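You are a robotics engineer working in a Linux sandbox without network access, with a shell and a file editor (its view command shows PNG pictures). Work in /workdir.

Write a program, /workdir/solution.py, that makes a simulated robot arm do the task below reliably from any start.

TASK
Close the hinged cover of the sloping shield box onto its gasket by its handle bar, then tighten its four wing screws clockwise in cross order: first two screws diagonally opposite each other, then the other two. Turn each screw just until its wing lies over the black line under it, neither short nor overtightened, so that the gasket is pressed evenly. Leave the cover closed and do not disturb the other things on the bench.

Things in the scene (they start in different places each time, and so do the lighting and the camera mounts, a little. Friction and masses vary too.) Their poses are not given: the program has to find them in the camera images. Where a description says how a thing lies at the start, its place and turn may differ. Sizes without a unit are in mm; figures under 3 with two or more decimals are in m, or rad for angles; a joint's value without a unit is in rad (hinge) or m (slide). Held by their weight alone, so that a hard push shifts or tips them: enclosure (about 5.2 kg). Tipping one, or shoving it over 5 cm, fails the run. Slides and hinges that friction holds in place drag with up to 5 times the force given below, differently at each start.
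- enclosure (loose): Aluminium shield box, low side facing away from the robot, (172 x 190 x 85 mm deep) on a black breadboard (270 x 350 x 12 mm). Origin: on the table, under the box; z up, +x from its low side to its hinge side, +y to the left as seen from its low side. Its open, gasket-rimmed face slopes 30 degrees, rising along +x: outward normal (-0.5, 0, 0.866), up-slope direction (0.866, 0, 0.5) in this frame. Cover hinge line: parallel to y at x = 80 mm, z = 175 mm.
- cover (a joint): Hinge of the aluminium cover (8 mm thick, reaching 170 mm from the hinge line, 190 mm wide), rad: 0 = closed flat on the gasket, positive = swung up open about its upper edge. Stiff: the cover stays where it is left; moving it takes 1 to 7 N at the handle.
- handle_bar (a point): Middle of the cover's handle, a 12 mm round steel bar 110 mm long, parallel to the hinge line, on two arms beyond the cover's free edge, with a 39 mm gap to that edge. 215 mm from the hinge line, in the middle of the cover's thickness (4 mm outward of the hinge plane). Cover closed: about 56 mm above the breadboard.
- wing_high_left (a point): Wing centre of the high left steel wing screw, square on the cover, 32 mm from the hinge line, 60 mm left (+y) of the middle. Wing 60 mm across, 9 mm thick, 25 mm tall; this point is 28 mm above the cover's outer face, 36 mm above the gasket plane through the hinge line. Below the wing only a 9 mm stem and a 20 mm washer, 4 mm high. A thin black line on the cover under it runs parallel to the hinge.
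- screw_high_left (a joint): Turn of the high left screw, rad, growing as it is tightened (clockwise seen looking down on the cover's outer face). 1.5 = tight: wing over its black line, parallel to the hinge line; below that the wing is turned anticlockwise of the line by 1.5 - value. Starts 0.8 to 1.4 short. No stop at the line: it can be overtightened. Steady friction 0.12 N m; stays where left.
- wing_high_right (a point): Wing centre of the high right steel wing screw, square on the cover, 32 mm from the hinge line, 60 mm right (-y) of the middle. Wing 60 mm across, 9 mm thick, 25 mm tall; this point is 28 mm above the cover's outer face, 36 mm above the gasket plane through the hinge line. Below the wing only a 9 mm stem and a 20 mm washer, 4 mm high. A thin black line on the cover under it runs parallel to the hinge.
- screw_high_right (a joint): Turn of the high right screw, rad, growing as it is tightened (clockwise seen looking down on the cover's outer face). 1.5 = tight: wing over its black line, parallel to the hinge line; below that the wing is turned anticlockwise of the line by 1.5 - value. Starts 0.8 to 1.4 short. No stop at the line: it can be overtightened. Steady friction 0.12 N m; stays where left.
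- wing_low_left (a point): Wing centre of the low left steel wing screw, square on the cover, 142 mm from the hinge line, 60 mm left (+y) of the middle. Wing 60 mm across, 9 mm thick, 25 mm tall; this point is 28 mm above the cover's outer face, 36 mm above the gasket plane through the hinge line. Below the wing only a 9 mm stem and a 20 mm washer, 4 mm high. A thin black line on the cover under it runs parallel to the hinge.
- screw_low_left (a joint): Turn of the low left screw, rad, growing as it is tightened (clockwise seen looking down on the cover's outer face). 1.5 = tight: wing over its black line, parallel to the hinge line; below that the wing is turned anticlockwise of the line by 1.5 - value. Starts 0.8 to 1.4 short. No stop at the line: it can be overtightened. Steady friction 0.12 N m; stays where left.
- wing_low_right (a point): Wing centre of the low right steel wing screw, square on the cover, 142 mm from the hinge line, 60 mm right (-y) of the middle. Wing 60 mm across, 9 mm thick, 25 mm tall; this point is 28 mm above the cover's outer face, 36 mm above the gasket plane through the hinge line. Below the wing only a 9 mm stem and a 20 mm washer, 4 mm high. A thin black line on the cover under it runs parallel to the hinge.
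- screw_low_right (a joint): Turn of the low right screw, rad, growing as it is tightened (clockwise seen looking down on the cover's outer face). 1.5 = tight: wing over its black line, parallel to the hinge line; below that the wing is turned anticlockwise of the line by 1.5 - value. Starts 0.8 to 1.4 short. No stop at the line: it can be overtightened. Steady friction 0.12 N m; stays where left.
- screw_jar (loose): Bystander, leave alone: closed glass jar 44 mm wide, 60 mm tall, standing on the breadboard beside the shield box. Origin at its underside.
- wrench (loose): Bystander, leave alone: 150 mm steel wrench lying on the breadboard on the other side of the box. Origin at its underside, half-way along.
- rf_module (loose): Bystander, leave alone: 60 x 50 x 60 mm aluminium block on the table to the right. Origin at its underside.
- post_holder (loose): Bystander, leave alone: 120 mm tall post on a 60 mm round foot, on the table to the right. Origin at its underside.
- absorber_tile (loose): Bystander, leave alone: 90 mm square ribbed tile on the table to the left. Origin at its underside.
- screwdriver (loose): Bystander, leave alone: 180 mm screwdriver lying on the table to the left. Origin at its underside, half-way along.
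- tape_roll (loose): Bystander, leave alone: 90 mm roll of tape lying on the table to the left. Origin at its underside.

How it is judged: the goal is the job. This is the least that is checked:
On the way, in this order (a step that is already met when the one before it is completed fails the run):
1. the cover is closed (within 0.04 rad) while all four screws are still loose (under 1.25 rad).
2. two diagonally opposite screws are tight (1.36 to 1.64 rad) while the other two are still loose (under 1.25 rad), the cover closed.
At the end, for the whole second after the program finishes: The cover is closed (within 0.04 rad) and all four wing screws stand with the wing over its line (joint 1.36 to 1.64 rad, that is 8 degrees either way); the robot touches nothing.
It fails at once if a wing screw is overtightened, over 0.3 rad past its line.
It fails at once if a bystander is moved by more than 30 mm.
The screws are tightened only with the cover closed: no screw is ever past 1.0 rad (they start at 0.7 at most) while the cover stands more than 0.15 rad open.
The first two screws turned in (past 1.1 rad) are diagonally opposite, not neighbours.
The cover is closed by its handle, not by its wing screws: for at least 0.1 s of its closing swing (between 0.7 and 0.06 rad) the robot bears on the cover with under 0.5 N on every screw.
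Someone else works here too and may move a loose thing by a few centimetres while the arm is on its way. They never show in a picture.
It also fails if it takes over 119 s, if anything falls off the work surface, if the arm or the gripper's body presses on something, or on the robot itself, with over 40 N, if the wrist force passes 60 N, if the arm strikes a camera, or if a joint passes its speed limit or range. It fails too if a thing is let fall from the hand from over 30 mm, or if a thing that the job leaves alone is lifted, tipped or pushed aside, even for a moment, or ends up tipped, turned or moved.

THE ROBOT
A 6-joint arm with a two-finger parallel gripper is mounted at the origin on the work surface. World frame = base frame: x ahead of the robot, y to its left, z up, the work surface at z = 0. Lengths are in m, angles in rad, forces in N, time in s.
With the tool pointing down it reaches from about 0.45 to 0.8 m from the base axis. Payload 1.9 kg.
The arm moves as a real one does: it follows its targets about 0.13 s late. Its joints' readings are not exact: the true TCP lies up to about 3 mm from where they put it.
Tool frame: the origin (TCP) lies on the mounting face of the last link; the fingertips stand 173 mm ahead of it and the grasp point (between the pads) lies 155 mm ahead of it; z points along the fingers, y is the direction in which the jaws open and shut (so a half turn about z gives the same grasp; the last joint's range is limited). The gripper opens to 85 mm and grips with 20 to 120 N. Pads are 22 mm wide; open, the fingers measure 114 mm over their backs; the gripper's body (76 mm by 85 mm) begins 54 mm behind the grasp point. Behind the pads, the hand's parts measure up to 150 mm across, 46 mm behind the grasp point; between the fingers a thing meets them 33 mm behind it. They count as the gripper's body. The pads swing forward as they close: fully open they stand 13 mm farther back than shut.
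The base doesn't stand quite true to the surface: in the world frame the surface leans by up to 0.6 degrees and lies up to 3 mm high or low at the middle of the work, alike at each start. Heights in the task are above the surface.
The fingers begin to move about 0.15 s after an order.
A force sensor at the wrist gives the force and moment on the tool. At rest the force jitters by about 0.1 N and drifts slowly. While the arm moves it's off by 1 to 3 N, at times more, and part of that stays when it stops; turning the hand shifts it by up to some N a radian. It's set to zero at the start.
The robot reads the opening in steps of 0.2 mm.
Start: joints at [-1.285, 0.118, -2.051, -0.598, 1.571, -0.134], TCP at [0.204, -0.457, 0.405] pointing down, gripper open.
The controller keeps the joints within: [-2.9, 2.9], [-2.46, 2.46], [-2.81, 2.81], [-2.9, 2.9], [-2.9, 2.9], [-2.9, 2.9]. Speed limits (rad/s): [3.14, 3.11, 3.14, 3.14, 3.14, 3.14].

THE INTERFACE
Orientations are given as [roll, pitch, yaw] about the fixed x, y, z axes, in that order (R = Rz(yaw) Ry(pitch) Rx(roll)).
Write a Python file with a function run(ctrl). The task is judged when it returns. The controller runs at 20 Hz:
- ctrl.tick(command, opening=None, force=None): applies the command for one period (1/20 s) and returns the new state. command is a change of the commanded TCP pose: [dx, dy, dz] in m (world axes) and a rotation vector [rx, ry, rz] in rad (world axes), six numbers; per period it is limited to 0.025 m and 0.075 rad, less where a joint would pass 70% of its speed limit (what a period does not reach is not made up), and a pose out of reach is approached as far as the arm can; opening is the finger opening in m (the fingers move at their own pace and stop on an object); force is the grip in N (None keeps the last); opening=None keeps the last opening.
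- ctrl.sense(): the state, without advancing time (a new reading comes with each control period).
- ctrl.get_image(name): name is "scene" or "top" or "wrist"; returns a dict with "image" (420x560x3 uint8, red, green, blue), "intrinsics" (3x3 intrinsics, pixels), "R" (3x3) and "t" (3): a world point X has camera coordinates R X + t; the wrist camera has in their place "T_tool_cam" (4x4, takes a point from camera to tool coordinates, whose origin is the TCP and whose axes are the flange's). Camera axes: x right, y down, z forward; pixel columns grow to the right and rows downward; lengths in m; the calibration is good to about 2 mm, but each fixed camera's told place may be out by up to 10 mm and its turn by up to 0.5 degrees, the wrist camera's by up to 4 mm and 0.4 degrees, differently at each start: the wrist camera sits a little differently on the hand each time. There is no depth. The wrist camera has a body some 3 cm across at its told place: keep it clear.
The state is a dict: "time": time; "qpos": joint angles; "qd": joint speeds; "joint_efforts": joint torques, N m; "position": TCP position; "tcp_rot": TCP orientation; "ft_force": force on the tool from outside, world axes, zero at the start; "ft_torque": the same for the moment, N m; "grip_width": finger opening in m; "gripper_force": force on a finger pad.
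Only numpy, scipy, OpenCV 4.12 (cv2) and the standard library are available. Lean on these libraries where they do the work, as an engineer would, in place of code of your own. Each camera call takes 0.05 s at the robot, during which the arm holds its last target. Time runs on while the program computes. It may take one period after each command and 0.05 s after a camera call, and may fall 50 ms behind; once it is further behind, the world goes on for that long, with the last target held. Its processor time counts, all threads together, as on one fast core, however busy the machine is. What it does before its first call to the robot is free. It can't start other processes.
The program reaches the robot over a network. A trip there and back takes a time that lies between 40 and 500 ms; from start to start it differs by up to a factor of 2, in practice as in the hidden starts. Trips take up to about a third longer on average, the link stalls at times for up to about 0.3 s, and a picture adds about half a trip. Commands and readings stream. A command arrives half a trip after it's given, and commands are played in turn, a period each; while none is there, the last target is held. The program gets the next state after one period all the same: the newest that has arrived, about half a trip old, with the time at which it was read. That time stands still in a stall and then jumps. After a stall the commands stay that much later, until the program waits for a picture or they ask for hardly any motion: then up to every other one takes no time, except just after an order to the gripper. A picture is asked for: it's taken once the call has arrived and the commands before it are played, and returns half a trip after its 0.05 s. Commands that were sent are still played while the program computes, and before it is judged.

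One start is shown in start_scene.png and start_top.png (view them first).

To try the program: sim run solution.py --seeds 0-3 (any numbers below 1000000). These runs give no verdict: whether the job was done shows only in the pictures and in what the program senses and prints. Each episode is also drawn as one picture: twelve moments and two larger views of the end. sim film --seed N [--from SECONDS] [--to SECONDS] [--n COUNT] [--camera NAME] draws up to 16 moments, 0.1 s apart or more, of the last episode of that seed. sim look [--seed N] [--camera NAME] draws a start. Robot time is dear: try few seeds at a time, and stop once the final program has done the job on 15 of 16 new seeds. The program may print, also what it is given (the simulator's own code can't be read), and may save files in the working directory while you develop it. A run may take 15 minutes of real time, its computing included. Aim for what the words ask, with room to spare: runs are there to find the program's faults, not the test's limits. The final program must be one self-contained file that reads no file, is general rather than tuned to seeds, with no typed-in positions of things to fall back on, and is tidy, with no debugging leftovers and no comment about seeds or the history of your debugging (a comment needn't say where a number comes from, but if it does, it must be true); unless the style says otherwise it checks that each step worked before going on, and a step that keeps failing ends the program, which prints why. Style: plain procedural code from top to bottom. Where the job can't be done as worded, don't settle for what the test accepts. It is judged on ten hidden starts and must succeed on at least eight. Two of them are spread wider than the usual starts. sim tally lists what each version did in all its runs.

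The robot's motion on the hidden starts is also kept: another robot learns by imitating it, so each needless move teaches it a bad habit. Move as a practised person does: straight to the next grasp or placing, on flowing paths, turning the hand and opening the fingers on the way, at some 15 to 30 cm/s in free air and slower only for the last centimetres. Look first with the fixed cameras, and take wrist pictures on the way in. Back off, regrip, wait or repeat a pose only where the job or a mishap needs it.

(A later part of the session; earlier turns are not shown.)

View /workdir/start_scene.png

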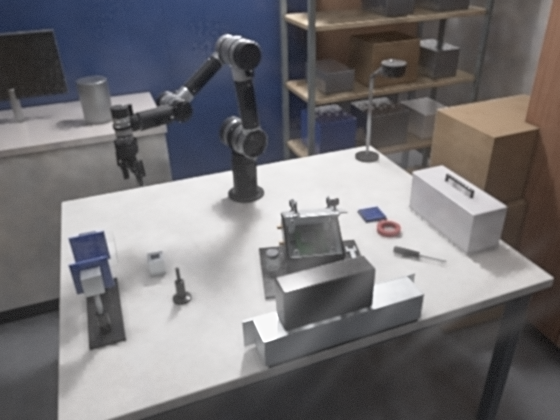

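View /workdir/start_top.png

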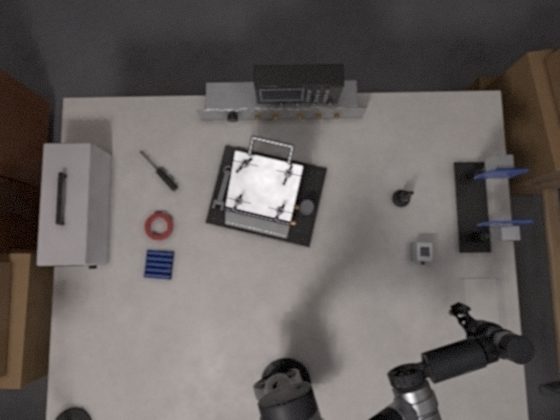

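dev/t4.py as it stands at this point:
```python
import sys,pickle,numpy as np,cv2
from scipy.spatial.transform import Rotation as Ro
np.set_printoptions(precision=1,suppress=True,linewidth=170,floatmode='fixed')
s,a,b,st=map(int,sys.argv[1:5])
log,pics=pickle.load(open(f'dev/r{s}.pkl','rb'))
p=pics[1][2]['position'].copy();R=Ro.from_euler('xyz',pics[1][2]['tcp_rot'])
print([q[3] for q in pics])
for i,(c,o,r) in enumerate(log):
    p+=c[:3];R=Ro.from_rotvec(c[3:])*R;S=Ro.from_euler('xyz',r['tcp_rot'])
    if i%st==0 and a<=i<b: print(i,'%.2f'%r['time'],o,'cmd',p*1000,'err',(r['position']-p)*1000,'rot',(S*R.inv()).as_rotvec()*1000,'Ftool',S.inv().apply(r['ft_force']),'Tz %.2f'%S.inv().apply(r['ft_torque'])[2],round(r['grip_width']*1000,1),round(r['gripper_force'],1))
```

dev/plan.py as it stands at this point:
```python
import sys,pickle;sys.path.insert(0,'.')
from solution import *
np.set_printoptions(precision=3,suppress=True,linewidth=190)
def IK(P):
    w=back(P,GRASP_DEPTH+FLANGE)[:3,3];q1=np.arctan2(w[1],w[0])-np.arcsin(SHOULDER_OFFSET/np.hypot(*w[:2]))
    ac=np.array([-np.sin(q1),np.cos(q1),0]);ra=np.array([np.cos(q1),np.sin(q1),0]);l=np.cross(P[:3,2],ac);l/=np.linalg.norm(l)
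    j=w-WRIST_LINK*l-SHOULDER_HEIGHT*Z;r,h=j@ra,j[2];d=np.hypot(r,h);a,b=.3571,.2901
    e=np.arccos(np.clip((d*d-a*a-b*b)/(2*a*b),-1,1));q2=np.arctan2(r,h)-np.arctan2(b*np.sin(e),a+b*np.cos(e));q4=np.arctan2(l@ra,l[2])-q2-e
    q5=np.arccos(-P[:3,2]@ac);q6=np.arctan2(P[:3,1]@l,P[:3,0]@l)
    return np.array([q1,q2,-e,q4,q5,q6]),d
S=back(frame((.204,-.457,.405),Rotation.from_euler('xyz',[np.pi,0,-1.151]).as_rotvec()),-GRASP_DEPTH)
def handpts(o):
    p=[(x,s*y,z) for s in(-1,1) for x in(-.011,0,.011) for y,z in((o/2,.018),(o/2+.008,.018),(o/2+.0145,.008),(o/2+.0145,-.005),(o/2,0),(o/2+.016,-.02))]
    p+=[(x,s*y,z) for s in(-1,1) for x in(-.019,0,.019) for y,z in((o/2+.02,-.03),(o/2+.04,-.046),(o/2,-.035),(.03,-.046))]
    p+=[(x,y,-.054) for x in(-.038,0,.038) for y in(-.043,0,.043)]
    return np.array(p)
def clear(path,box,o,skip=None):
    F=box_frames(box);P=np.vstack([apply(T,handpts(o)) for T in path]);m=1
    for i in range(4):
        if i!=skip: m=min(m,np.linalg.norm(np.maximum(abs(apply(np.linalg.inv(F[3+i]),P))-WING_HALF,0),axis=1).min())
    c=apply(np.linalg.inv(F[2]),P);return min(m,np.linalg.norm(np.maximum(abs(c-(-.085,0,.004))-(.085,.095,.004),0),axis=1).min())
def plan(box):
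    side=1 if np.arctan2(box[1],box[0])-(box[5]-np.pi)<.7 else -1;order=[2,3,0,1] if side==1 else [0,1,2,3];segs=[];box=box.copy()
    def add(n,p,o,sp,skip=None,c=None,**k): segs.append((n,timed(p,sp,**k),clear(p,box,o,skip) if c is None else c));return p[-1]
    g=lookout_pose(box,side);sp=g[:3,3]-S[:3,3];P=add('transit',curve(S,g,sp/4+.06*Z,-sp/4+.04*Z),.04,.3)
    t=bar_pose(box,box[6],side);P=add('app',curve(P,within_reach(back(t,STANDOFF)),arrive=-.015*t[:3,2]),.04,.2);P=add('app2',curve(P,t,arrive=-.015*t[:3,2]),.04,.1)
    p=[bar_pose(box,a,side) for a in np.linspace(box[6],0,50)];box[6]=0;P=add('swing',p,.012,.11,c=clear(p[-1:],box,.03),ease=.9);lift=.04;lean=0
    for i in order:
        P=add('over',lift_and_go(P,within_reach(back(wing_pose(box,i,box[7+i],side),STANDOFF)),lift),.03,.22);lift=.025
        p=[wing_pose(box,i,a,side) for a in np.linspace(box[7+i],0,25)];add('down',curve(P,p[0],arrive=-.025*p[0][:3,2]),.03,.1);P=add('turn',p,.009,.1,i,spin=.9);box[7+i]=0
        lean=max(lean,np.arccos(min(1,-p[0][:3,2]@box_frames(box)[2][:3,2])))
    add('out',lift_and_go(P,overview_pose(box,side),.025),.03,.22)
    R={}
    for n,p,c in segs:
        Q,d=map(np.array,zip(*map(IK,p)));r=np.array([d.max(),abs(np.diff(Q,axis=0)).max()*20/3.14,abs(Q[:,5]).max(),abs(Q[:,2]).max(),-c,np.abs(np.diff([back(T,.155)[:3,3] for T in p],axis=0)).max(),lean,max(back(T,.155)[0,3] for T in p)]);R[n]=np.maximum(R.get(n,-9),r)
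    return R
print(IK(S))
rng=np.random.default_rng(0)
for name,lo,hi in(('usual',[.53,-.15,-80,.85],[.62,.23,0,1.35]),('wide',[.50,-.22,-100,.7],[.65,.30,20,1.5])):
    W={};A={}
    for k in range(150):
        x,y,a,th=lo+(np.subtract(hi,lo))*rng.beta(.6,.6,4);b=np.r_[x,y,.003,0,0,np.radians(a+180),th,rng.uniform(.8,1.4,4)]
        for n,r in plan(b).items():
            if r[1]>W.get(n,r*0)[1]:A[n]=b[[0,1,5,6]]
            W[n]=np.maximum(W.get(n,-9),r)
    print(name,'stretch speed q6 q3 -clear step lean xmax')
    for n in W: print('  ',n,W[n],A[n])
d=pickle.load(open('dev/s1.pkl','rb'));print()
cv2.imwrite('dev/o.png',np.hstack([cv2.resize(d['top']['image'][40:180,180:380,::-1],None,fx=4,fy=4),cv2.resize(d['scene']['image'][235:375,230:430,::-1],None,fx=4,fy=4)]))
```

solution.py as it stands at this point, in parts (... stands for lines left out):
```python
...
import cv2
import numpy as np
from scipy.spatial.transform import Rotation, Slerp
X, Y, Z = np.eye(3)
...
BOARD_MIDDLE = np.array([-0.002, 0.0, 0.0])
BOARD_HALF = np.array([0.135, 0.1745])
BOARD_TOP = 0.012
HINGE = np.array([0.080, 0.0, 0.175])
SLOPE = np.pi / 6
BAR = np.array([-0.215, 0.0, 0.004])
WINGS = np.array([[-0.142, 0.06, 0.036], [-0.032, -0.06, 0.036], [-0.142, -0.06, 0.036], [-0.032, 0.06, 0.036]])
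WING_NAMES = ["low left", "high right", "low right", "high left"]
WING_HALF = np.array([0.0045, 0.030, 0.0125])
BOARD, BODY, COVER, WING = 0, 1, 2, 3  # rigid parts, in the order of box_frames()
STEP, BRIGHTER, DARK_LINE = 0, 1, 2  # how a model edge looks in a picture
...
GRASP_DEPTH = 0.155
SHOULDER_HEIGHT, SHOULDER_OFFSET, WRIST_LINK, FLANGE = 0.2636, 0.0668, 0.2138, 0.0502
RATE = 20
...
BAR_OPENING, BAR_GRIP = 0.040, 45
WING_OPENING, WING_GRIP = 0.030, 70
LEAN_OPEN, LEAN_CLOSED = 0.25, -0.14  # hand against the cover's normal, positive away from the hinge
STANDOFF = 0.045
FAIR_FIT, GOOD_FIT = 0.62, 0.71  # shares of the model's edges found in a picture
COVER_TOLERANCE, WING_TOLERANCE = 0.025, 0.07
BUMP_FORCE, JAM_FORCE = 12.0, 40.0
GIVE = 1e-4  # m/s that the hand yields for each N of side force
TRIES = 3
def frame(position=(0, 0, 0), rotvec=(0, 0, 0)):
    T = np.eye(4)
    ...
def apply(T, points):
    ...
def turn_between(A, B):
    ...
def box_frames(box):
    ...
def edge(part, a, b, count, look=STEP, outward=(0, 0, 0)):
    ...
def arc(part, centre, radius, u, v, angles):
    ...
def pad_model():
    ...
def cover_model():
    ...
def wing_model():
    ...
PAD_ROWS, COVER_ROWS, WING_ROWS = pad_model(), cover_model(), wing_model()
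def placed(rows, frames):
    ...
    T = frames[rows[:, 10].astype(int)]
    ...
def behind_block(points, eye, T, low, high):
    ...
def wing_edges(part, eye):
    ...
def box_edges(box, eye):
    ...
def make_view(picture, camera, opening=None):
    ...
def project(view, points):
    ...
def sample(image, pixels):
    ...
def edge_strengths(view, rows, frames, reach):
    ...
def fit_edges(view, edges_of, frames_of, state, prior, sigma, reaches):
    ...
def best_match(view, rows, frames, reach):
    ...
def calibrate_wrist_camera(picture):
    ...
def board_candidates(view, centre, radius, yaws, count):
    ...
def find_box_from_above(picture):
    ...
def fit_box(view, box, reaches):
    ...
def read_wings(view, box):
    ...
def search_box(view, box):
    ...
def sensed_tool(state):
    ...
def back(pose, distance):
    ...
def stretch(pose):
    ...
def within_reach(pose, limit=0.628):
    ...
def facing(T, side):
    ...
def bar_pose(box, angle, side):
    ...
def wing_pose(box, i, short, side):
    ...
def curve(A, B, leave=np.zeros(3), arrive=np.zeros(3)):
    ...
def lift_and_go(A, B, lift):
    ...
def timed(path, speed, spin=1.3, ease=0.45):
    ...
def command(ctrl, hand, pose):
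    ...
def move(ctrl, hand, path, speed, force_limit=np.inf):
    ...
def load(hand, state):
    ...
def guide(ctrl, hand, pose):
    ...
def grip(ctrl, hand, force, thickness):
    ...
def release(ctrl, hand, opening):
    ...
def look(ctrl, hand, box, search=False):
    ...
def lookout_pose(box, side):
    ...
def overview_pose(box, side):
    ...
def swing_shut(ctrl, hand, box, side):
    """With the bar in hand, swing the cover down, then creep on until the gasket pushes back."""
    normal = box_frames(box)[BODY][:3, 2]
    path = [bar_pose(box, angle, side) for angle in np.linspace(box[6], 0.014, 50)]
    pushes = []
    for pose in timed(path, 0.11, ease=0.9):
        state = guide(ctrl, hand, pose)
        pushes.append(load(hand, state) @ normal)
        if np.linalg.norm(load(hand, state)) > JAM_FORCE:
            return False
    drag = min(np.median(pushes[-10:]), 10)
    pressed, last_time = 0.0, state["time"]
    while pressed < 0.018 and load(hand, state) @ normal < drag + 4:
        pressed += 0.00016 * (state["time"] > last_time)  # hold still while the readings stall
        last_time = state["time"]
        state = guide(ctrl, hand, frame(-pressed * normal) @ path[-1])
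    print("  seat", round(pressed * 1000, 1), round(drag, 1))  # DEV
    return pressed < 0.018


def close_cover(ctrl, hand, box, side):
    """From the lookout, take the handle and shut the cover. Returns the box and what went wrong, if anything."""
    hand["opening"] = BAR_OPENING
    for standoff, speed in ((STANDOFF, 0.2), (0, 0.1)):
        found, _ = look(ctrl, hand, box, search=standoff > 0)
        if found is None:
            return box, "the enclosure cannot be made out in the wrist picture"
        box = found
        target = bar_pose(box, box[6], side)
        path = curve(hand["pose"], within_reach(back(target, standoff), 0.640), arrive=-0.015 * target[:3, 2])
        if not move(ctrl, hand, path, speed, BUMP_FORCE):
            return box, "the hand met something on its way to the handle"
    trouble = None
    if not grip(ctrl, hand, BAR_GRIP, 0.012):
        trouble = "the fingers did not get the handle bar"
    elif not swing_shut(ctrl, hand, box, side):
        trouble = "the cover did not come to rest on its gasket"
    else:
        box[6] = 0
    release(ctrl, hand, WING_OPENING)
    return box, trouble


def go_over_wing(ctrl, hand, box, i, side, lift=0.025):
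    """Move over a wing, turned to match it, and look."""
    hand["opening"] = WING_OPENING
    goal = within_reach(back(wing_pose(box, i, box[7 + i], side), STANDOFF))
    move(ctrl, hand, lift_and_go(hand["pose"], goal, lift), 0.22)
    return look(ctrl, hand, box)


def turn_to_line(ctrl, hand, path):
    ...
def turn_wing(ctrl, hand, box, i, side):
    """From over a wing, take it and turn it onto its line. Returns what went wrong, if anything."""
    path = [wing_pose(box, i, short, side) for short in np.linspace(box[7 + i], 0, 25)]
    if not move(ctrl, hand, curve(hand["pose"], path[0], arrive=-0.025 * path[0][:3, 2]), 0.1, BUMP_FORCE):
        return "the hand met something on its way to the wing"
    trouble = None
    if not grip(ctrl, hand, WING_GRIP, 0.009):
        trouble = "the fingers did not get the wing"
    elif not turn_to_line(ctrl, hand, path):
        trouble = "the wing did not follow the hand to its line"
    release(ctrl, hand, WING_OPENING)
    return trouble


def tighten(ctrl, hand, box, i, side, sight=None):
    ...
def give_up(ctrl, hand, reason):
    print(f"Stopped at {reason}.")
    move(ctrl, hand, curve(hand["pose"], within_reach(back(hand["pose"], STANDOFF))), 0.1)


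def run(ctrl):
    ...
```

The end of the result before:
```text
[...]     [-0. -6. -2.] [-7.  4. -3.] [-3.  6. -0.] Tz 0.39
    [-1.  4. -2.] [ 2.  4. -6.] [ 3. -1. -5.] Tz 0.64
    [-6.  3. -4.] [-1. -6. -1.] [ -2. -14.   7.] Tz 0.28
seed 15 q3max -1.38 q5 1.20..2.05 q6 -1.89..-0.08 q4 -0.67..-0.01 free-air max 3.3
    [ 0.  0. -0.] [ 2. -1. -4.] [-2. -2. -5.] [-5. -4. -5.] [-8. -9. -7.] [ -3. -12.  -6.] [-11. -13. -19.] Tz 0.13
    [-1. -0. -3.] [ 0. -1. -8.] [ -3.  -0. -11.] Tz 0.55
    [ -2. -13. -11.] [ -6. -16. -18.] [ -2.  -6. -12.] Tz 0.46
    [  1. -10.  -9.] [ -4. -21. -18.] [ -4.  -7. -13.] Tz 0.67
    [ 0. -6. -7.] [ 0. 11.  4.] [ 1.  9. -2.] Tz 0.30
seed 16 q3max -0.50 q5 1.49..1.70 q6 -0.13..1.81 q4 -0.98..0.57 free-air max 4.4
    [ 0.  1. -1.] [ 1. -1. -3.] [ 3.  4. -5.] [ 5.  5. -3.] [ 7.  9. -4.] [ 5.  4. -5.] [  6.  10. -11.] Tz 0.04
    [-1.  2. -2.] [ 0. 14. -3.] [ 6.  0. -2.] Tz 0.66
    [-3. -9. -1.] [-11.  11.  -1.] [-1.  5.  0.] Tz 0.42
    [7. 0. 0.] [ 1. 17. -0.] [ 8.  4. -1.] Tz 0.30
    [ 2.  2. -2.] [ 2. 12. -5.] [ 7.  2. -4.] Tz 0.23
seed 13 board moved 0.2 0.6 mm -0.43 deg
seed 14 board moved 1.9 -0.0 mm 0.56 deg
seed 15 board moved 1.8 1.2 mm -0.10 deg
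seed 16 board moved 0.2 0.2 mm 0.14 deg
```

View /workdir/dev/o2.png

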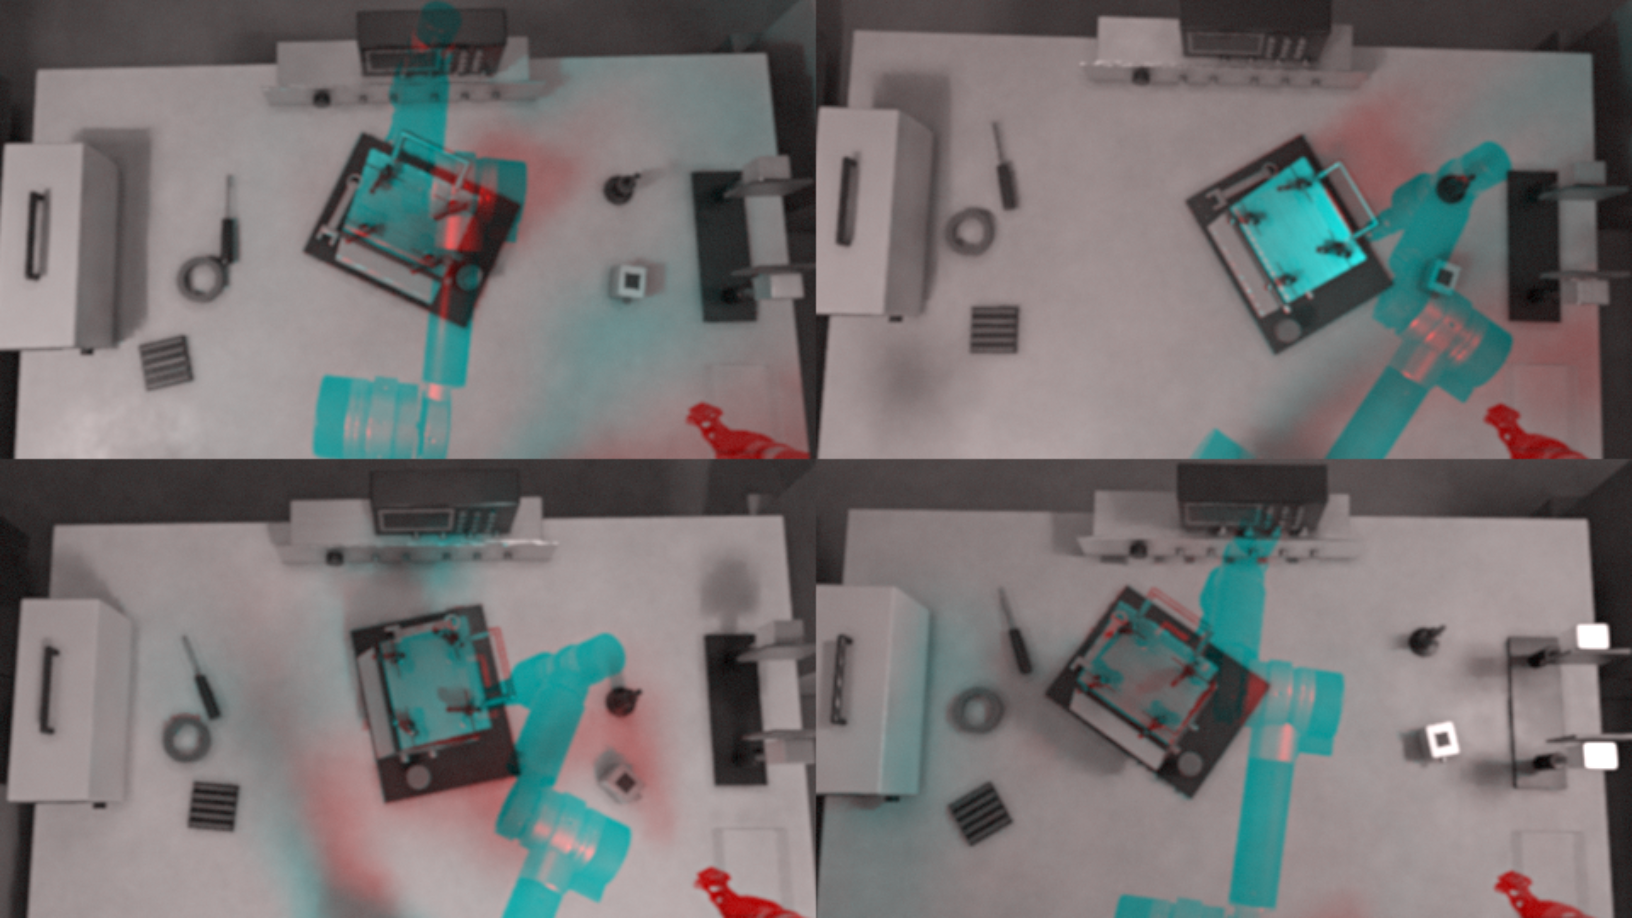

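```bash
cd /workdir; cp solution.py dev/solution_dev.py; sed -i '/# DEV/d; s/np.linspace(box\[6\], 0.014, 50)/np.linspace(box[6], 0.012, 50)/' solution.py
sed -i "s/for name,lo,hi in((.*/for name,lo,hi in(('near',[.44,-.22,-100,.7],[.50,.28,20,1.5]),):/" dev/plan.py; python3 dev/plan.py; sed -n '225,520p' solution.py; awk 'length>130' solution.py | wc -l
```

```text
(array([-1.285,  0.118, -2.049, -0.597,  1.571,  0.134]), np.float64(0.3410863045585862))
near stretch speed q6 q3 -clear step lean xmax
   transit [ 0.522  0.57   2.069  2.214 -0.034  0.015  0.     0.506] [ 0.457 -0.187  2.125  0.746]
   app [ 0.591  0.532  2.108  2.488 -0.036  0.01   0.     0.605] [ 0.462 -0.181  2.474  1.25 ]
   app2 [ 0.589  0.18   2.104  2.49  -0.01   0.004  0.     0.608] [0.459 0.279 1.405 1.485]
   swing [ 0.547  0.299  2.068  2.557 -0.006  0.007  0.     0.667] [0.459 0.279 1.405 1.485]
   over [ 0.599  0.526  2.533  2.713 -0.006  0.01   0.     0.684] [0.443 0.276 1.659 1.254]
   down [ 0.599  0.24   2.533  2.713 -0.01   0.004  0.     0.672] [0.45  0.121 1.399 1.473]
   turn [ 0.566  0.287  2.519  2.71  -0.013  0.     0.     0.651] [ 0.483 -0.191  2.876  1.278]
   out [ 0.628  0.519  2.052  2.586 -0.01   0.009  0.     0.656] [0.479 0.274 3.46  1.027]

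        found = offsets[best[1]] + np.clip((right - left)[best] / (2 * (2 * middle - left - right)[best] + 1e-6), -0.5, 0.5)
        weight = (merit[best] > 0) * middle[best] ** 2 / (middle[best] ** 2 + 0.08 ** 2)
        nudged = [project(view, placed(rows, frames_of(state + 1e-5 * e))[0]) for e in np.eye(len(state))]
        J = np.sum((nudged - pixels) * normal, 2).T / 1e-5
        step = np.zeros(len(state))
        for scale in np.geomspace(reach, max(reach / 5, 0.8), 5):
            w = 0.25 * weight / (1 + ((found - J @ step) / scale) ** 2) ** 2
            step = np.linalg.solve(J.T * w @ J + np.diag(sigma ** -2), J.T * w @ found + (prior - state) / sigma ** 2)
        state = state + step
    return state, np.sum((weight > 0.3) & (abs(found - J @ step) < 1.2)) / max(len(rows), 120)


def best_match(view, rows, frames, reach):
    """Of alternative placings of one part, each with its own frame: mean edge contrast and rows in view."""
    rows, _, _, strength = edge_strengths(view, rows, frames, reach)
    which, peak = rows[:, 10].astype(int), strength.max(1)
    count = np.bincount(which, minlength=len(frames))
    return np.bincount(which, peak / (peak + 0.15), len(frames)) / (count + 10), count


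def calibrate_wrist_camera(picture):
    """The wrist camera's pose on the hand, corrected by where it sees the open fingertips."""
    view = make_view(picture, picture["T_tool_cam"])
    shift, share = fit_edges(view, lambda _: PAD_ROWS, lambda s: frame(s)[None], np.zeros(3), np.zeros(3),
                             np.full(3, 0.004), (14, 10, 6, 3, 2, 2))
    return frame(-shift * (share > FAIR_FIT)) @ picture["T_tool_cam"]


def board_candidates(view, centre, radius, yaws, count):
    """Best places [x, y, yaw] for a dark rectangle of the breadboard's size, best first."""
    cell = 0.003
    axis = np.arange(-radius - 0.23, radius + 0.23, cell)
    x, y = np.meshgrid(axis, axis)
    pixels = project(view, np.dstack([centre[0] + x, centre[1] + y, np.full_like(x, BOARD_TOP)]))
    dy, dx = np.gradient(cv2.GaussianBlur(np.log(sample(view["grey"], pixels)), (0, 0), 1.2))
    gain = cv2.erode(sample(view["free"], pixels), np.ones((3, 3))) / (np.hypot(dx, dy) + 0.08)
    # Summed over a rectangle, the divergence is the outward brightening along its outline.
    divergence = np.gradient(dx * gain, axis=1) + np.gradient(dy * gain, axis=0)
    size = tuple(int(2 * half / cell) // 2 * 2 + 1 for half in BOARD_HALF)
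    middle, outside = (len(axis) - 1) / 2, np.hypot(x, y) > radius
    peaks = []
    for yaw in yaws:
        M = cv2.getRotationMatrix2D((middle, middle), np.degrees(yaw), 1)
        scores = cv2.boxFilter(cv2.warpAffine(divergence, M, x.shape), -1, size, normalize=False)
        scores[outside] = 0
        for _ in range(count):
            _, score, _, spot = cv2.minMaxLoc(scores)
            cv2.circle(scores, spot, 4, 0, -1)
            peaks.append((score, *(centre[:2] + axis[0] + cell * cv2.invertAffineTransform(M) @ (*spot, 1)), yaw))
    places = []
    for _, *place in sorted(peaks, reverse=True):
        if len(places) < count and all(np.linalg.norm((other - place) * (1, 1, 0.15)) > 0.012 for other in places):
            places.append(np.array(place))
    return places


def find_box_from_above(picture):
    """First estimate of the box: anywhere within reach, its hinge side not facing away from the robot."""
    camera = np.linalg.inv(frame(picture["t"], Rotation.from_matrix(picture["R"]).as_rotvec()))
    view = make_view(picture, camera)
    x, y, yaw = board_candidates(view, np.array([0.58, 0.0]), 0.38, np.radians(np.arange(50, 230, 2)), 1)[0]
    return np.array([x, y, 0, 0, 0, yaw, 1.1, 1.1, 1.1, 1.1, 1.1])


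def fit_box(view, box, reaches):
    """Refine the box, or only its first seven numbers. It stands about level, and a shut cover stays shut."""
    angle, doubt = (box[6], 0.05) if box[6] > COVER_TOLERANCE else (0, 0.01)
    prior = np.r_[box[:2], 0, 0, 0, box[5], angle, box[7:]]
    sigma = np.array([0.02, 0.02, 0.004, 0.008, 0.008, 0.05, doubt, 0.2, 0.2, 0.2, 0.2])[:len(box)]
    return fit_edges(view, lambda b: box_edges(b, view["eye"]), box_frames, box, prior, sigma, reaches)


def read_wings(view, box):
    """Try every turn of each wing in view. Returns the refitted box, its fit, and which wings were seen."""
    box, seen = box.copy(), np.zeros(len(WINGS), bool)
    cover = box_frames(box)[COVER]
    for i, wing in enumerate(WINGS):
        shorts = np.r_[box[7 + i], np.arange(-0.5, 1.7, 0.05)]
        frames = np.array([cover @ frame(wing, Z * short) for short in shorts])
        eyes = np.linalg.inv(frames)[:, :3] @ np.r_[view["eye"], 1]
        scores, count = best_match(view, np.vstack([wing_edges(k, eye) for k, eye in enumerate(eyes)]), frames, 1)
        best = scores.argmax()
        seen[i] = count[best] >= 25 and scores[best] > 0.25
        if seen[i] and scores[best] > scores[0] + 0.03:
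            box[7 + i] = shorts[best]
    fitted, share = fit_box(view, box, (3, 2, 2))
    fitted[7:] = np.where(seen, fitted[7:], box[7:])
    return fitted, share, seen


def search_box(view, box):
    """Find the box within some centimetres of where it is believed to be. An open cover may be at any angle."""
    angles = np.arange(0, 1.7 if box[6] > COVER_TOLERANCE else 0.3, 0.025)
    best, best_share = box[:7], 0
    for x, y, yaw in board_candidates(view, box, 0.09, box[5] + np.radians(np.arange(-24, 25, 1.5)), 6):
        guess = np.array([x, y, 0, 0, 0, yaw, box[6]])
        rows = box_edges(guess, view["eye"])
        rows = rows[rows[:, 10] == COVER][::2]
        frames = np.array([box_frames(np.r_[guess[:6], angle])[COVER] for angle in angles])
        rows = np.c_[np.tile(rows[:, :10], (len(angles), 1)), np.repeat(np.arange(len(angles)), len(rows))]
        scores = best_match(view, rows, frames, 2)[0]
        for _ in range(2):
            guess[6] = angles[scores.argmax()]
            scores[abs(angles - guess[6]) < 0.1] = 0
            fitted, share = fit_box(view, guess, (10, 7, 5, 3, 2))
            if share > best_share:
                best, best_share = fitted, share
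            if best_share > GOOD_FIT:
                return np.r_[best, box[7:]]
    return np.r_[best, box[7:]]


# ---------------------------------------------------------------- motion

def sensed_tool(state):
    return frame(state["position"], Rotation.from_euler("xyz", state["tcp_rot"]).as_rotvec())


def back(pose, distance):
    return pose @ frame(-Z * distance)


def stretch(pose):
    """Distance from the shoulder to the fourth joint; the arm is straight at 0.647 m."""
    wrist = back(pose, GRASP_DEPTH + FLANGE)[:3, 3]
    heading = np.arctan2(wrist[1], wrist[0]) - np.arcsin(SHOULDER_OFFSET / np.hypot(*wrist[:2]))
    across = np.array([-np.sin(heading), np.cos(heading), 0])
    link = np.cross(pose[:3, 2], across)
    return np.linalg.norm(wrist - WRIST_LINK * link / np.linalg.norm(link) - SHOULDER_OFFSET * across - SHOULDER_HEIGHT * Z)


def within_reach(pose, limit=0.628):
    """Lean the hand toward the robot, about the grasp point, just as far as the arm's length requires."""
    pose = pose.copy()
    lean = frame(rotvec=0.003 * np.cross(pose[:3, 3], Z) / np.hypot(*pose[:2, 3]))[:3, :3]
    for _ in range(200):
        if stretch(pose) <= limit:
            break
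        pose[:3, :3] = lean @ pose[:3, :3]
    return pose


def facing(T, side):
    """Hand pointing down a frame's z axis, its pads along y, its camera on the given side (+1 is +y)."""
    return T @ np.array([[0, side, 0, 0], [side, 0, 0, 0], [0, 0, -1, 0], [0, 0, 0, 1.0]])


def bar_pose(box, angle, side):
    lean = np.interp(angle, (0, 1), (LEAN_CLOSED, LEAN_OPEN))
    cover = box_frames(np.r_[box[:6], angle])[COVER]
    return within_reach(back(facing(cover @ frame(BAR, -Y * lean), side), 0.003), 0.640)


def wing_pose(box, i, short, side):
    cover = box_frames(box)[COVER]
    return within_reach(back(facing(cover @ frame(WINGS[i], Z * short), side), 0.003), 0.640)


def curve(A, B, leave=np.zeros(3), arrive=np.zeros(3)):
    """Poses along a Bezier curve from A to B, the hand turning on the way."""
    a, b, turn = A[:3, 3], B[:3, 3], turn_between(A, B)
    path = []
    for u in np.linspace(0, 1, 41):
        pose = frame(rotvec=u * u * (3 - 2 * u) * turn) @ A
        pose[:3, 3] = (1 - u) ** 3 * a + 3 * u * (1 - u) * ((1 - u) * (a + leave) + u * (b + arrive)) + u ** 3 * b
        path.append(pose)
    return path


def lift_and_go(A, B, lift):
    """Draw the fingers straight out by `lift`, then swing over to B without stopping."""
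    out = within_reach(back(A, lift), 0.634)
    return curve(A, out) + curve(out, B, leave=-0.03 * A[:3, 2])


def timed(path, speed, spin=1.3, ease=0.45):
    """One pose per control period along a path, easing in and out."""
    path = np.array(path)
    turns = Rotation.from_matrix(path[:, :3, :3])
    travel = np.linalg.norm(np.diff(path[:, :3, 3], axis=0), axis=1)
    turn = (turns[:-1].inv() * turns[1:]).as_rotvec() * (2, 2, 1)  # leaning works the joints harder than spinning
    clock = np.r_[0, np.cumsum(np.maximum(travel / speed, np.linalg.norm(turn, axis=1) / spin) + 1e-6)]
    pace = np.convolve(np.ones(int(np.ceil(clock[-1] * RATE))), np.hanning(round(ease * RATE) + 2)[1:-1])
    times = np.minimum(np.cumsum(pace) / pace.sum(), 1) * clock[-1]
    poses = np.tile(np.eye(4), (len(times), 1, 1))
    poses[:, :3, :3] = Slerp(clock, turns)(times).as_matrix()
    poses[:, :3, 3] = np.transpose([np.interp(times, clock, path[:, i, 3]) for i in range(3)])
    return poses


def command(ctrl, hand, pose):
    old, new = back(hand["pose"], GRASP_DEPTH), back(pose, GRASP_DEPTH)
    hand["pose"] = pose
    return ctrl.tick(np.r_[new[:3, 3] - old[:3, 3], turn_between(old, new)], opening=hand["opening"], force=hand["grip"])


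def move(ctrl, hand, path, speed, force_limit=np.inf):
    """Follow a path. Stops and returns False if the wrist force changes by more than the limit."""
    rest = ctrl.sense()["ft_force"]
    for pose in timed(path, speed):
        if np.linalg.norm(command(ctrl, hand, pose)["ft_force"] - rest) > force_limit:
            return False
    return True


def load(hand, state):
    """Force on the hand from the thing it holds."""
    return state["ft_force"] - hand["rest"]


def guide(ctrl, hand, pose):
    """Command a pose with something in hand, yielding sideways so as not to drag the box along."""
    across = pose[:3, :2]
    push = load(hand, ctrl.sense()) @ across
    hand["yielded"] = hand["yielded"] + across @ (push - np.clip(push, -3, 3)) * GIVE / RATE
    return command(ctrl, hand, frame(hand["yielded"]) @ pose)


def grip(ctrl, hand, force, thickness):
    """Close the fingers. True if they hold something of this thickness without pushing it aside."""
    hand.update(opening=0.0, grip=force, rest=ctrl.sense()["ft_force"], yielded=np.zeros(3))
    for _ in range(3 * RATE):
        state = command(ctrl, hand, hand["pose"])
        if state["grip_width"] < thickness + 0.002 and state["gripper_force"] > 0.6 * force:
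            return state["grip_width"] > thickness - 0.004 and np.linalg.norm(load(hand, state)) < JAM_FORCE
    return False


def release(ctrl, hand, opening):
    hand["opening"] = opening
    for _ in range(2 * RATE):
        if command(ctrl, hand, hand["pose"])["grip_width"] > 0.016:
            break


def look(ctrl, hand, box, search=False):
    """Take a wrist picture and fit the box to it. Returns the box, or None, and which wings were seen."""
    for _ in range(4):
        command(ctrl, hand, hand["pose"])
    picture = ctrl.get_image("wrist")
    state = ctrl.sense()
    tool = sensed_tool(state)
    actual = back(tool, -GRASP_DEPTH)
    miss = np.linalg.norm(actual[:3, 3] - hand["pose"][:3, 3]) + 0.15 * np.linalg.norm(turn_between(actual, hand["pose"]))
    if miss > 0.005:  # the arm fell short of a command
        hand["pose"] = actual
    view = make_view(picture, tool @ hand["camera"], state["grip_width"])
    fits = [] if search else [read_wings(view, fit_box(view, box, (12, 8, 5, 3))[0])]
    if search or (fits[0][1] < GOOD_FIT and box[6] > COVER_TOLERANCE):
        fits.append(read_wings(view, search_box(view, box)))
    fitted, share, seen = max(fits, key=lambda fit: fit[1])
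    return (fitted if share >= FAIR_FIT else None), seen


# ---------------------------------------------------------------- the job

def lookout_pose(box, side):
    """Above the whole swing of the handle, with the cover and the breadboard in view."""
    return within_reach(back(bar_pose(box, 1.1, side), 0.13))


def overview_pose(box, side):
    """Clear of the closed cover, with all four wings in view."""
    cover = box_frames(box)[COVER]
    return within_reach(facing(cover @ frame((-0.07, -0.06 * side, 0.175)), side))


def swing_shut(ctrl, hand, box, side):
    """With the bar in hand, swing the cover down, then creep on until the gasket pushes back."""
    normal = box_frames(box)[BODY][:3, 2]
    path = [bar_pose(box, angle, side) for angle in np.linspace(box[6], 0.012, 50)]
    pushes = []
    for pose in timed(path, 0.11, ease=0.9):
        state = guide(ctrl, hand, pose)
        pushes.append(load(hand, state) @ normal)
        if np.linalg.norm(load(hand, state)) > JAM_FORCE:
            return False
    drag = min(np.median(pushes[-10:]), 10)
    pressed, last_time = 0.0, state["time"]
    while pressed < 0.018 and load(hand, state) @ normal < drag + 4:
        pressed += 0.00016 * (state["time"] > last_time)  # hold still while the readings stall
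        last_time = state["time"]
        state = guide(ctrl, hand, frame(-pressed * normal) @ path[-1])
    return pressed < 0.018


def close_cover(ctrl, hand, box, side):
    """From the lookout, take the handle and shut the cover. Returns the box and what went wrong, if anything."""
    hand["opening"] = BAR_OPENING
    for standoff, speed in ((STANDOFF, 0.2), (0, 0.1)):
        found, _ = look(ctrl, hand, box, search=standoff > 0)
        if found is None:
            return box, "the enclosure cannot be made out in the wrist picture"
        box = found
        target = bar_pose(box, box[6], side)
        path = curve(hand["pose"], within_reach(back(target, standoff), 0.640), arrive=-0.015 * target[:3, 2])
0
```

```bash
cd /workdir; python3 - <<'E'
s=open('solution.py').read()
def rep(a,b,n=1):
    global s
    assert s.count(a)==n,a
    s=s.replace(a,b)
rep('''    state = ctrl.sense()
    tool = sensed_tool(state)
''','''    state = ctrl.sense()
    for _ in range(RATE):  # after a stall the newest reading may still be one from the move
        if abs(state["qd"]).max() < 0.06:
            break
        state = command(ctrl, hand, hand["pose"])
    tool = sensed_tool(state)
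''')
rep('''def release(ctrl, hand, opening):
    hand["opening"] = opening
''','''def release(ctrl, hand):
    """Open just wide enough for the next wing, and wait until the pads are free."""
    hand["opening"] = WING_OPENING
''')
rep("release(ctrl, hand, WING_OPENING)","release(ctrl, hand)",2)
rep('''    """First estimate of the box: anywhere within reach, its hinge side not facing away from the robot."""''',
'''    """Find the box anywhere in front of the robot. Cover and wings get a middling angle until seen from the wrist."""''')
rep('''def bar_pose(box, angle, side):
''','''def bar_pose(box, angle, side):
    """Grasp of the handle with the cover at an angle. The hand turns with the cover so that the bar hardly rolls."""
''')
rep('''def wing_pose(box, i, short, side):
''','''def wing_pose(box, i, short, side):
    """Grasp of a wing that is turned short of its line by an angle."""
''')
rep('''def command(ctrl, hand, pose):
''','''def command(ctrl, hand, pose):
    """One control period toward a hand pose. `hand` keeps what was last commanded."""
''')
open('solution.py','w').write(s)
E
cat > dev/ws.py <<'E'
import sys,pickle;sys.path.insert(0,'.')
from solution import *
for s in (0,1,2,6,7,8,9,10,11,12,14,15,16):
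    log,pics=pickle.load(open(f'dev/r{s}.pkl','rb'));cam=calibrate_wrist_camera(pics[1][1]);box=find_box_from_above(pics[0][1]);row=[]
    order=[2,3,0,1] if np.arctan2(box[1],box[0])-(box[5]-np.pi)<.7 else [0,1,2,3]
    for k,(nm,im,st,i) in enumerate(pics[2:8]):
        v=make_view(im,sensed_tool(st)@cam,st['grip_width'])
        if k==2: box[6]=0
        box,q,seen=read_wings(v,search_box(v,box) if k==0 else fit_box(v,box,(12,8,5,3))[0])
        if k>1:
            i=order[k-2];sh=np.arange(-.5,1.7,.05);F=np.array([box_frames(box)[COVER]@frame(WINGS[i],Z*a) for a in sh]);E=np.linalg.inv(F)[:,:3]@np.r_[v['eye'],1]
            sc,n=best_match(v,np.vstack([wing_edges(k,e) for k,e in enumerate(E)]),F,1);b=sc.argmax();row.append('%.2f/%.2f n%d qd%.3f'%(sc[b],sc[abs(sh-sh[b])>.25].max(),n[b],abs(st['qd']).max()));box[7+i]=0
    print(s,' | '.join(row))
E
python3 dev/ws.py
```

```text
0 0.59/0.36 n63 qd0.011 | 0.64/0.37 n63 qd0.005 | 0.59/0.35 n63 qd0.013 | 0.65/0.36 n63 qd0.012
1 0.56/0.35 n59 qd0.005 | 0.60/0.33 n63 qd0.012 | 0.50/0.31 n27 qd0.008 | 0.57/0.31 n63 qd0.008
2 0.59/0.40 n52 qd0.006 | 0.64/0.40 n63 qd0.006 | 0.61/0.46 n63 qd0.012 | 0.64/0.36 n63 qd0.011
6 0.63/0.36 n63 qd0.007 | 0.67/0.38 n63 qd0.012 | 0.66/0.35 n63 qd0.009 | 0.66/0.37 n63 qd0.005
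7 0.60/0.40 n63 qd0.007 | 0.67/0.39 n63 qd0.004 | 0.63/0.44 n63 qd0.009 | 0.65/0.40 n63 qd0.009
8 0.60/0.47 n44 qd0.009 | 0.68/0.42 n63 qd0.008 | 0.59/0.37 n39 qd0.010 | 0.68/0.41 n63 qd0.009
9 0.61/0.29 n63 qd0.016 | 0.55/0.34 n63 qd0.008 | 0.60/0.32 n63 qd0.011 | 0.57/0.35 n63 qd0.006
10 0.53/0.32 n36 qd0.012 | 0.63/0.38 n63 qd0.005 | 0.60/0.40 n63 qd0.014 | 0.57/0.34 n63 qd0.010
11 0.61/0.41 n63 qd0.005 | 0.64/0.37 n63 qd0.008 | 0.62/0.38 n63 qd0.005 | 0.65/0.37 n63 qd0.006
12 0.56/0.41 n39 qd0.014 | 0.68/0.38 n63 qd0.005 | 0.63/0.45 n63 qd0.008 | 0.67/0.37 n63 qd0.020
14 0.58/0.30 n63 qd0.006 | 0.53/0.30 n63 qd0.009 | 0.58/0.31 n63 qd0.010 | 0.59/0.31 n63 qd0.009
15 0.54/0.42 n63 qd0.008 | 0.55/0.32 n40 qd0.005 | 0.56/0.40 n63 qd0.008 | 0.63/0.33 n63 qd0.007
16 0.62/0.29 n63 qd0.009 | 0.59/0.29 n63 qd0.008 | 0.63/0.34 n63 qd0.012 | 0.61/0.33 n63 qd0.008
```

```bash
cd /workdir; python3 - <<'E'
s=open('solution.py').read()
def rep(a,b,n=1):
    global s
    assert s.count(a)==n,a
    s=s.replace(a,b)
a=s.index('def within_reach');b=s.index('def facing')
s=s[:a]+'''def within_reach(pose, limit=0.628, standoff=0.0):
    """The pose `standoff` back from a grasp and aimed at it, leaning toward the robot as far as the arm's length requires."""
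    pose = pose.copy()
    lean = frame(rotvec=0.003 * np.cross(pose[:3, 3], Z) / np.hypot(*pose[:2, 3]))[:3, :3]
    for _ in range(200):
        if stretch(back(pose, standoff)) <= limit:
            break
        pose[:3, :3] = lean @ pose[:3, :3]
    return back(pose, standoff)


'''+s[b:]
rep('''    goal = within_reach(back(wing_pose(box, i, box[7 + i], side), STANDOFF))
    move(ctrl, hand, lift_and_go(hand["pose"], goal, lift), 0.22)
''','''    move(ctrl, hand, lift_and_go(hand["pose"], hover_pose(box, i, side), lift), 0.22)
''')
rep('''def overview_pose(''','''def hover_pose(box, i, side):
    """Over a wing and turned to match it, a little aside so that the camera sees it past the fingertips."""
    return within_reach(wing_pose(box, i, box[7 + i], side) @ frame(-0.008 * X), standoff=STANDOFF)


def overview_pose(''')
rep("within_reach(back(target, standoff), 0.640)","within_reach(target, 0.640, standoff)")
rep("within_reach(back(bar_pose(box, 1.1, side), 0.13))","within_reach(bar_pose(box, 1.1, side), standoff=0.13)")
rep('within_reach(back(hand["pose"], STANDOFF))','within_reach(hand["pose"], standoff=STANDOFF)')
rep("within_reach(back(A, lift), 0.634)","within_reach(A, 0.634, lift)")
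rep("scores[best] > 0.25","scores[best] > 0.3")
open('solution.py','w').write(s)
s=open('dev/plan.py').read()
s=s.replace("within_reach(back(wing_pose(box,i,box[7+i],side),STANDOFF))","hover_pose(box,i,side)").replace("within_reach(back(t,STANDOFF))","within_reach(t,.64,STANDOFF)")
s=s.replace(";lift=.025\n",""";lift=.025
        v=make_view(IM,back(P,.155)@frame(rng.uniform(-.004,.004,3))@IM['T_tool_cam'],.03);Fw=box_frames(box)[3+i]@frame(rotvec=Z*rng.uniform(-.3,.3));N.append(best_match(v,wing_edges(0,apply(np.linalg.inv(Fw),v['eye'])),Fw[None],1)[1][0])
""").replace("def plan(","IM=pickle.load(open('dev/r0.pkl','rb'))[1][1][1];N=[]\ndef plan(")
s=s.replace("in(('near',[.44,-.22,-100,.7],[.50,.28,20,1.5]),):","in(('usual',[.49,-.15,-80,.85],[.62,.23,0,1.35]),('wide',[.46,-.22,-100,.7],[.65,.30,20,1.5])):").replace("    print(name,'stretch","    print('min rows',np.sort(N)[:8]);print(name,'stretch")
open('dev/plan.py','w').write(s)
E
python3 dev/plan.py
```

```text
(array([-1.285,  0.118, -2.049, -0.597,  1.571,  0.134]), np.float64(0.3410863045585862))
min rows [38 39 40 40 40 40 40 40]
usual stretch speed q6 q3 -clear step lean xmax
   transit [ 0.556  0.539  2.12   2.158 -0.052  0.014  0.047  0.626] [ 0.528 -0.125  2.231  0.879]
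   app [ 0.556  0.547  2.138  2.236 -0.038  0.011  0.047  0.706] [ 0.619 -0.009  3.142  1.268]
   app2 [ 0.543  0.118  2.134  2.238 -0.01   0.004  0.047  0.713] [0.512 0.109 1.747 1.333]
   swing [ 0.632  0.275  2.107  2.234 -0.006  0.007  0.047  0.788] [ 0.619 -0.009  3.142  1.268]
   over [ 0.64   0.516  2.575  2.294 -0.006  0.011  0.047  0.802] [0.501 0.053 1.759 1.09 ]
   down [ 0.645  0.34   2.575  2.301 -0.009  0.005  0.047  0.78 ] [0.62  0.189 3.141 0.942]
   turn [ 0.64   0.287  2.558  2.301 -0.012  0.     0.047  0.77 ] [ 0.619 -0.009  3.142  1.268]
   out [ 0.628  0.517  2.091  2.301 -0.01   0.009  0.047  0.744] [ 0.549 -0.137  3.013  1.327]
min rows [33 33 35 35 38 38 38 38]
wide stretch speed q6 q3 -clear step lean xmax
   transit [ 0.622  0.572  2.111  2.181 -0.044  0.015  0.182  0.655] [ 0.474 -0.141  2.242  1.138]
   app [ 0.622  0.523  2.118  2.386 -0.036  0.011  0.182  0.752] [0.505 0.215 3.297 1.383]
   app2 [ 0.622  0.142  2.114  2.387 -0.01   0.004  0.182  0.755] [0.469 0.037 2.305 1.491]
   swing [ 0.64   0.327  2.092  2.425 -0.003  0.007  0.182  0.806] [0.625 0.294 3.475 0.727]
   over [ 0.64   0.598  2.57   2.596 -0.003  0.011  0.182  0.81 ] [0.625 0.294 3.475 0.727]
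   down [ 0.645  0.352  2.57   2.596 -0.008  0.006  0.182  0.792] [ 0.606 -0.203  3.087  1.224]
   turn [ 0.64   0.287  2.553  2.585 -0.01   0.     0.182  0.787] [ 0.606 -0.203  3.087  1.224]
   out [ 0.642  0.607  2.084  2.525 -0.01   0.01   0.182  0.755] [0.631 0.269 3.415 1.136]
```

```bash
cd /workdir; md5sum solution.py; sim run solution.py --seeds 100-107 | tee dev/finalA.txt
```

```text
9b707329aac74904c2400dc9d3cf2b95  solution.py
seed 100: ran (40.94 s, 0.26 s of it while the program computed)
  peaks (forces smoothed over 0.04 s; joint_speed as a share of its limit): {'wrist_N': 29.56, 'joint_speed': 0.41}
  printed:
    Done: the cover is shut and no wing is more than 0.9 degrees off its line.
seed 101: ran (47.58 s, 0.28 s of it while the program computed)
  peaks (forces smoothed over 0.04 s; joint_speed as a share of its limit): {'wrist_N': 41.2, 'joint_speed': 0.46}
  printed:
    Trying the low left screw again: the wing did not follow the hand to its line.
    Done: the cover is shut and no wing is more than 1.2 degrees off its line.
seed 102: ran (38.18 s, 0.16 s of it while the program computed)
  peaks (forces smoothed over 0.04 s; joint_speed as a share of its limit): {'wrist_N': 32.32, 'joint_speed': 0.45}
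  printed:
    Done: the cover is shut and no wing is more than 1.0 degrees off its line.
seed 103: ran (39.38 s, 0.15 s of it while the program computed)
  peaks (forces smoothed over 0.04 s; joint_speed as a share of its limit): {'wrist_N': 29.99, 'joint_speed': 0.45}
  printed:
    Done: the cover is shut and no wing is more than 0.9 degrees off its line.
seed 104: ran (48.88 s, 0.36 s of it while the program computed)
  peaks (forces smoothed over 0.04 s; joint_speed as a share of its limit): {'wrist_N': 56.06, 'joint_speed': 0.42}
  printed:
    Trying the high left screw again: the wing did not follow the hand to its line.
    Done: the cover is shut and no wing is more than 1.0 degrees off its line.
seed 105: ran (43.2 s, 0.48 s of it while the program computed)
  peaks (forces smoothed over 0.04 s; joint_speed as a share of its limit): {'wrist_N': 21.28, 'joint_speed': 0.43}
  printed:
    Done: the cover is shut and no wing is more than 1.7 degrees off its line.
seed 106: ran (49.94 s, 0.55 s of it while the program computed)
  peaks (forces smoothed over 0.04 s; joint_speed as a share of its limit): {'wrist_N': 48.39, 'joint_speed': 0.44}
  printed:
    Trying the high left screw again: the wing did not follow the hand to its line.
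    Done: the cover is shut and no wing is more than 1.0 degrees off its line.
seed 107: ran (42.83 s, 0.33 s of it while the program computed)
  peaks (forces smoothed over 0.04 s; joint_speed as a share of its limit): {'wrist_N': 35.7, 'joint_speed': 0.45}
  printed:
    Done: the cover is shut and no wing is more than 1.7 degrees off its line.
seed 100 drawn, picture: /workdir/pics/film_42_100.png
seed 101 drawn, picture: /workdir/pics/film_42_101.png
seed 102 drawn, picture: /workdir/pics/film_42_102.png
seed 103 drawn, picture: /workdir/pics/film_42_103.png
seed 104 drawn, picture: /workdir/pics/film_42_104.png
seed 105 drawn, picture: /workdir/pics/film_42_105.png
seed 106 drawn, picture: /workdir/pics/film_42_106.png
seed 107 drawn, picture: /workdir/pics/film_42_107.png
8 run
```

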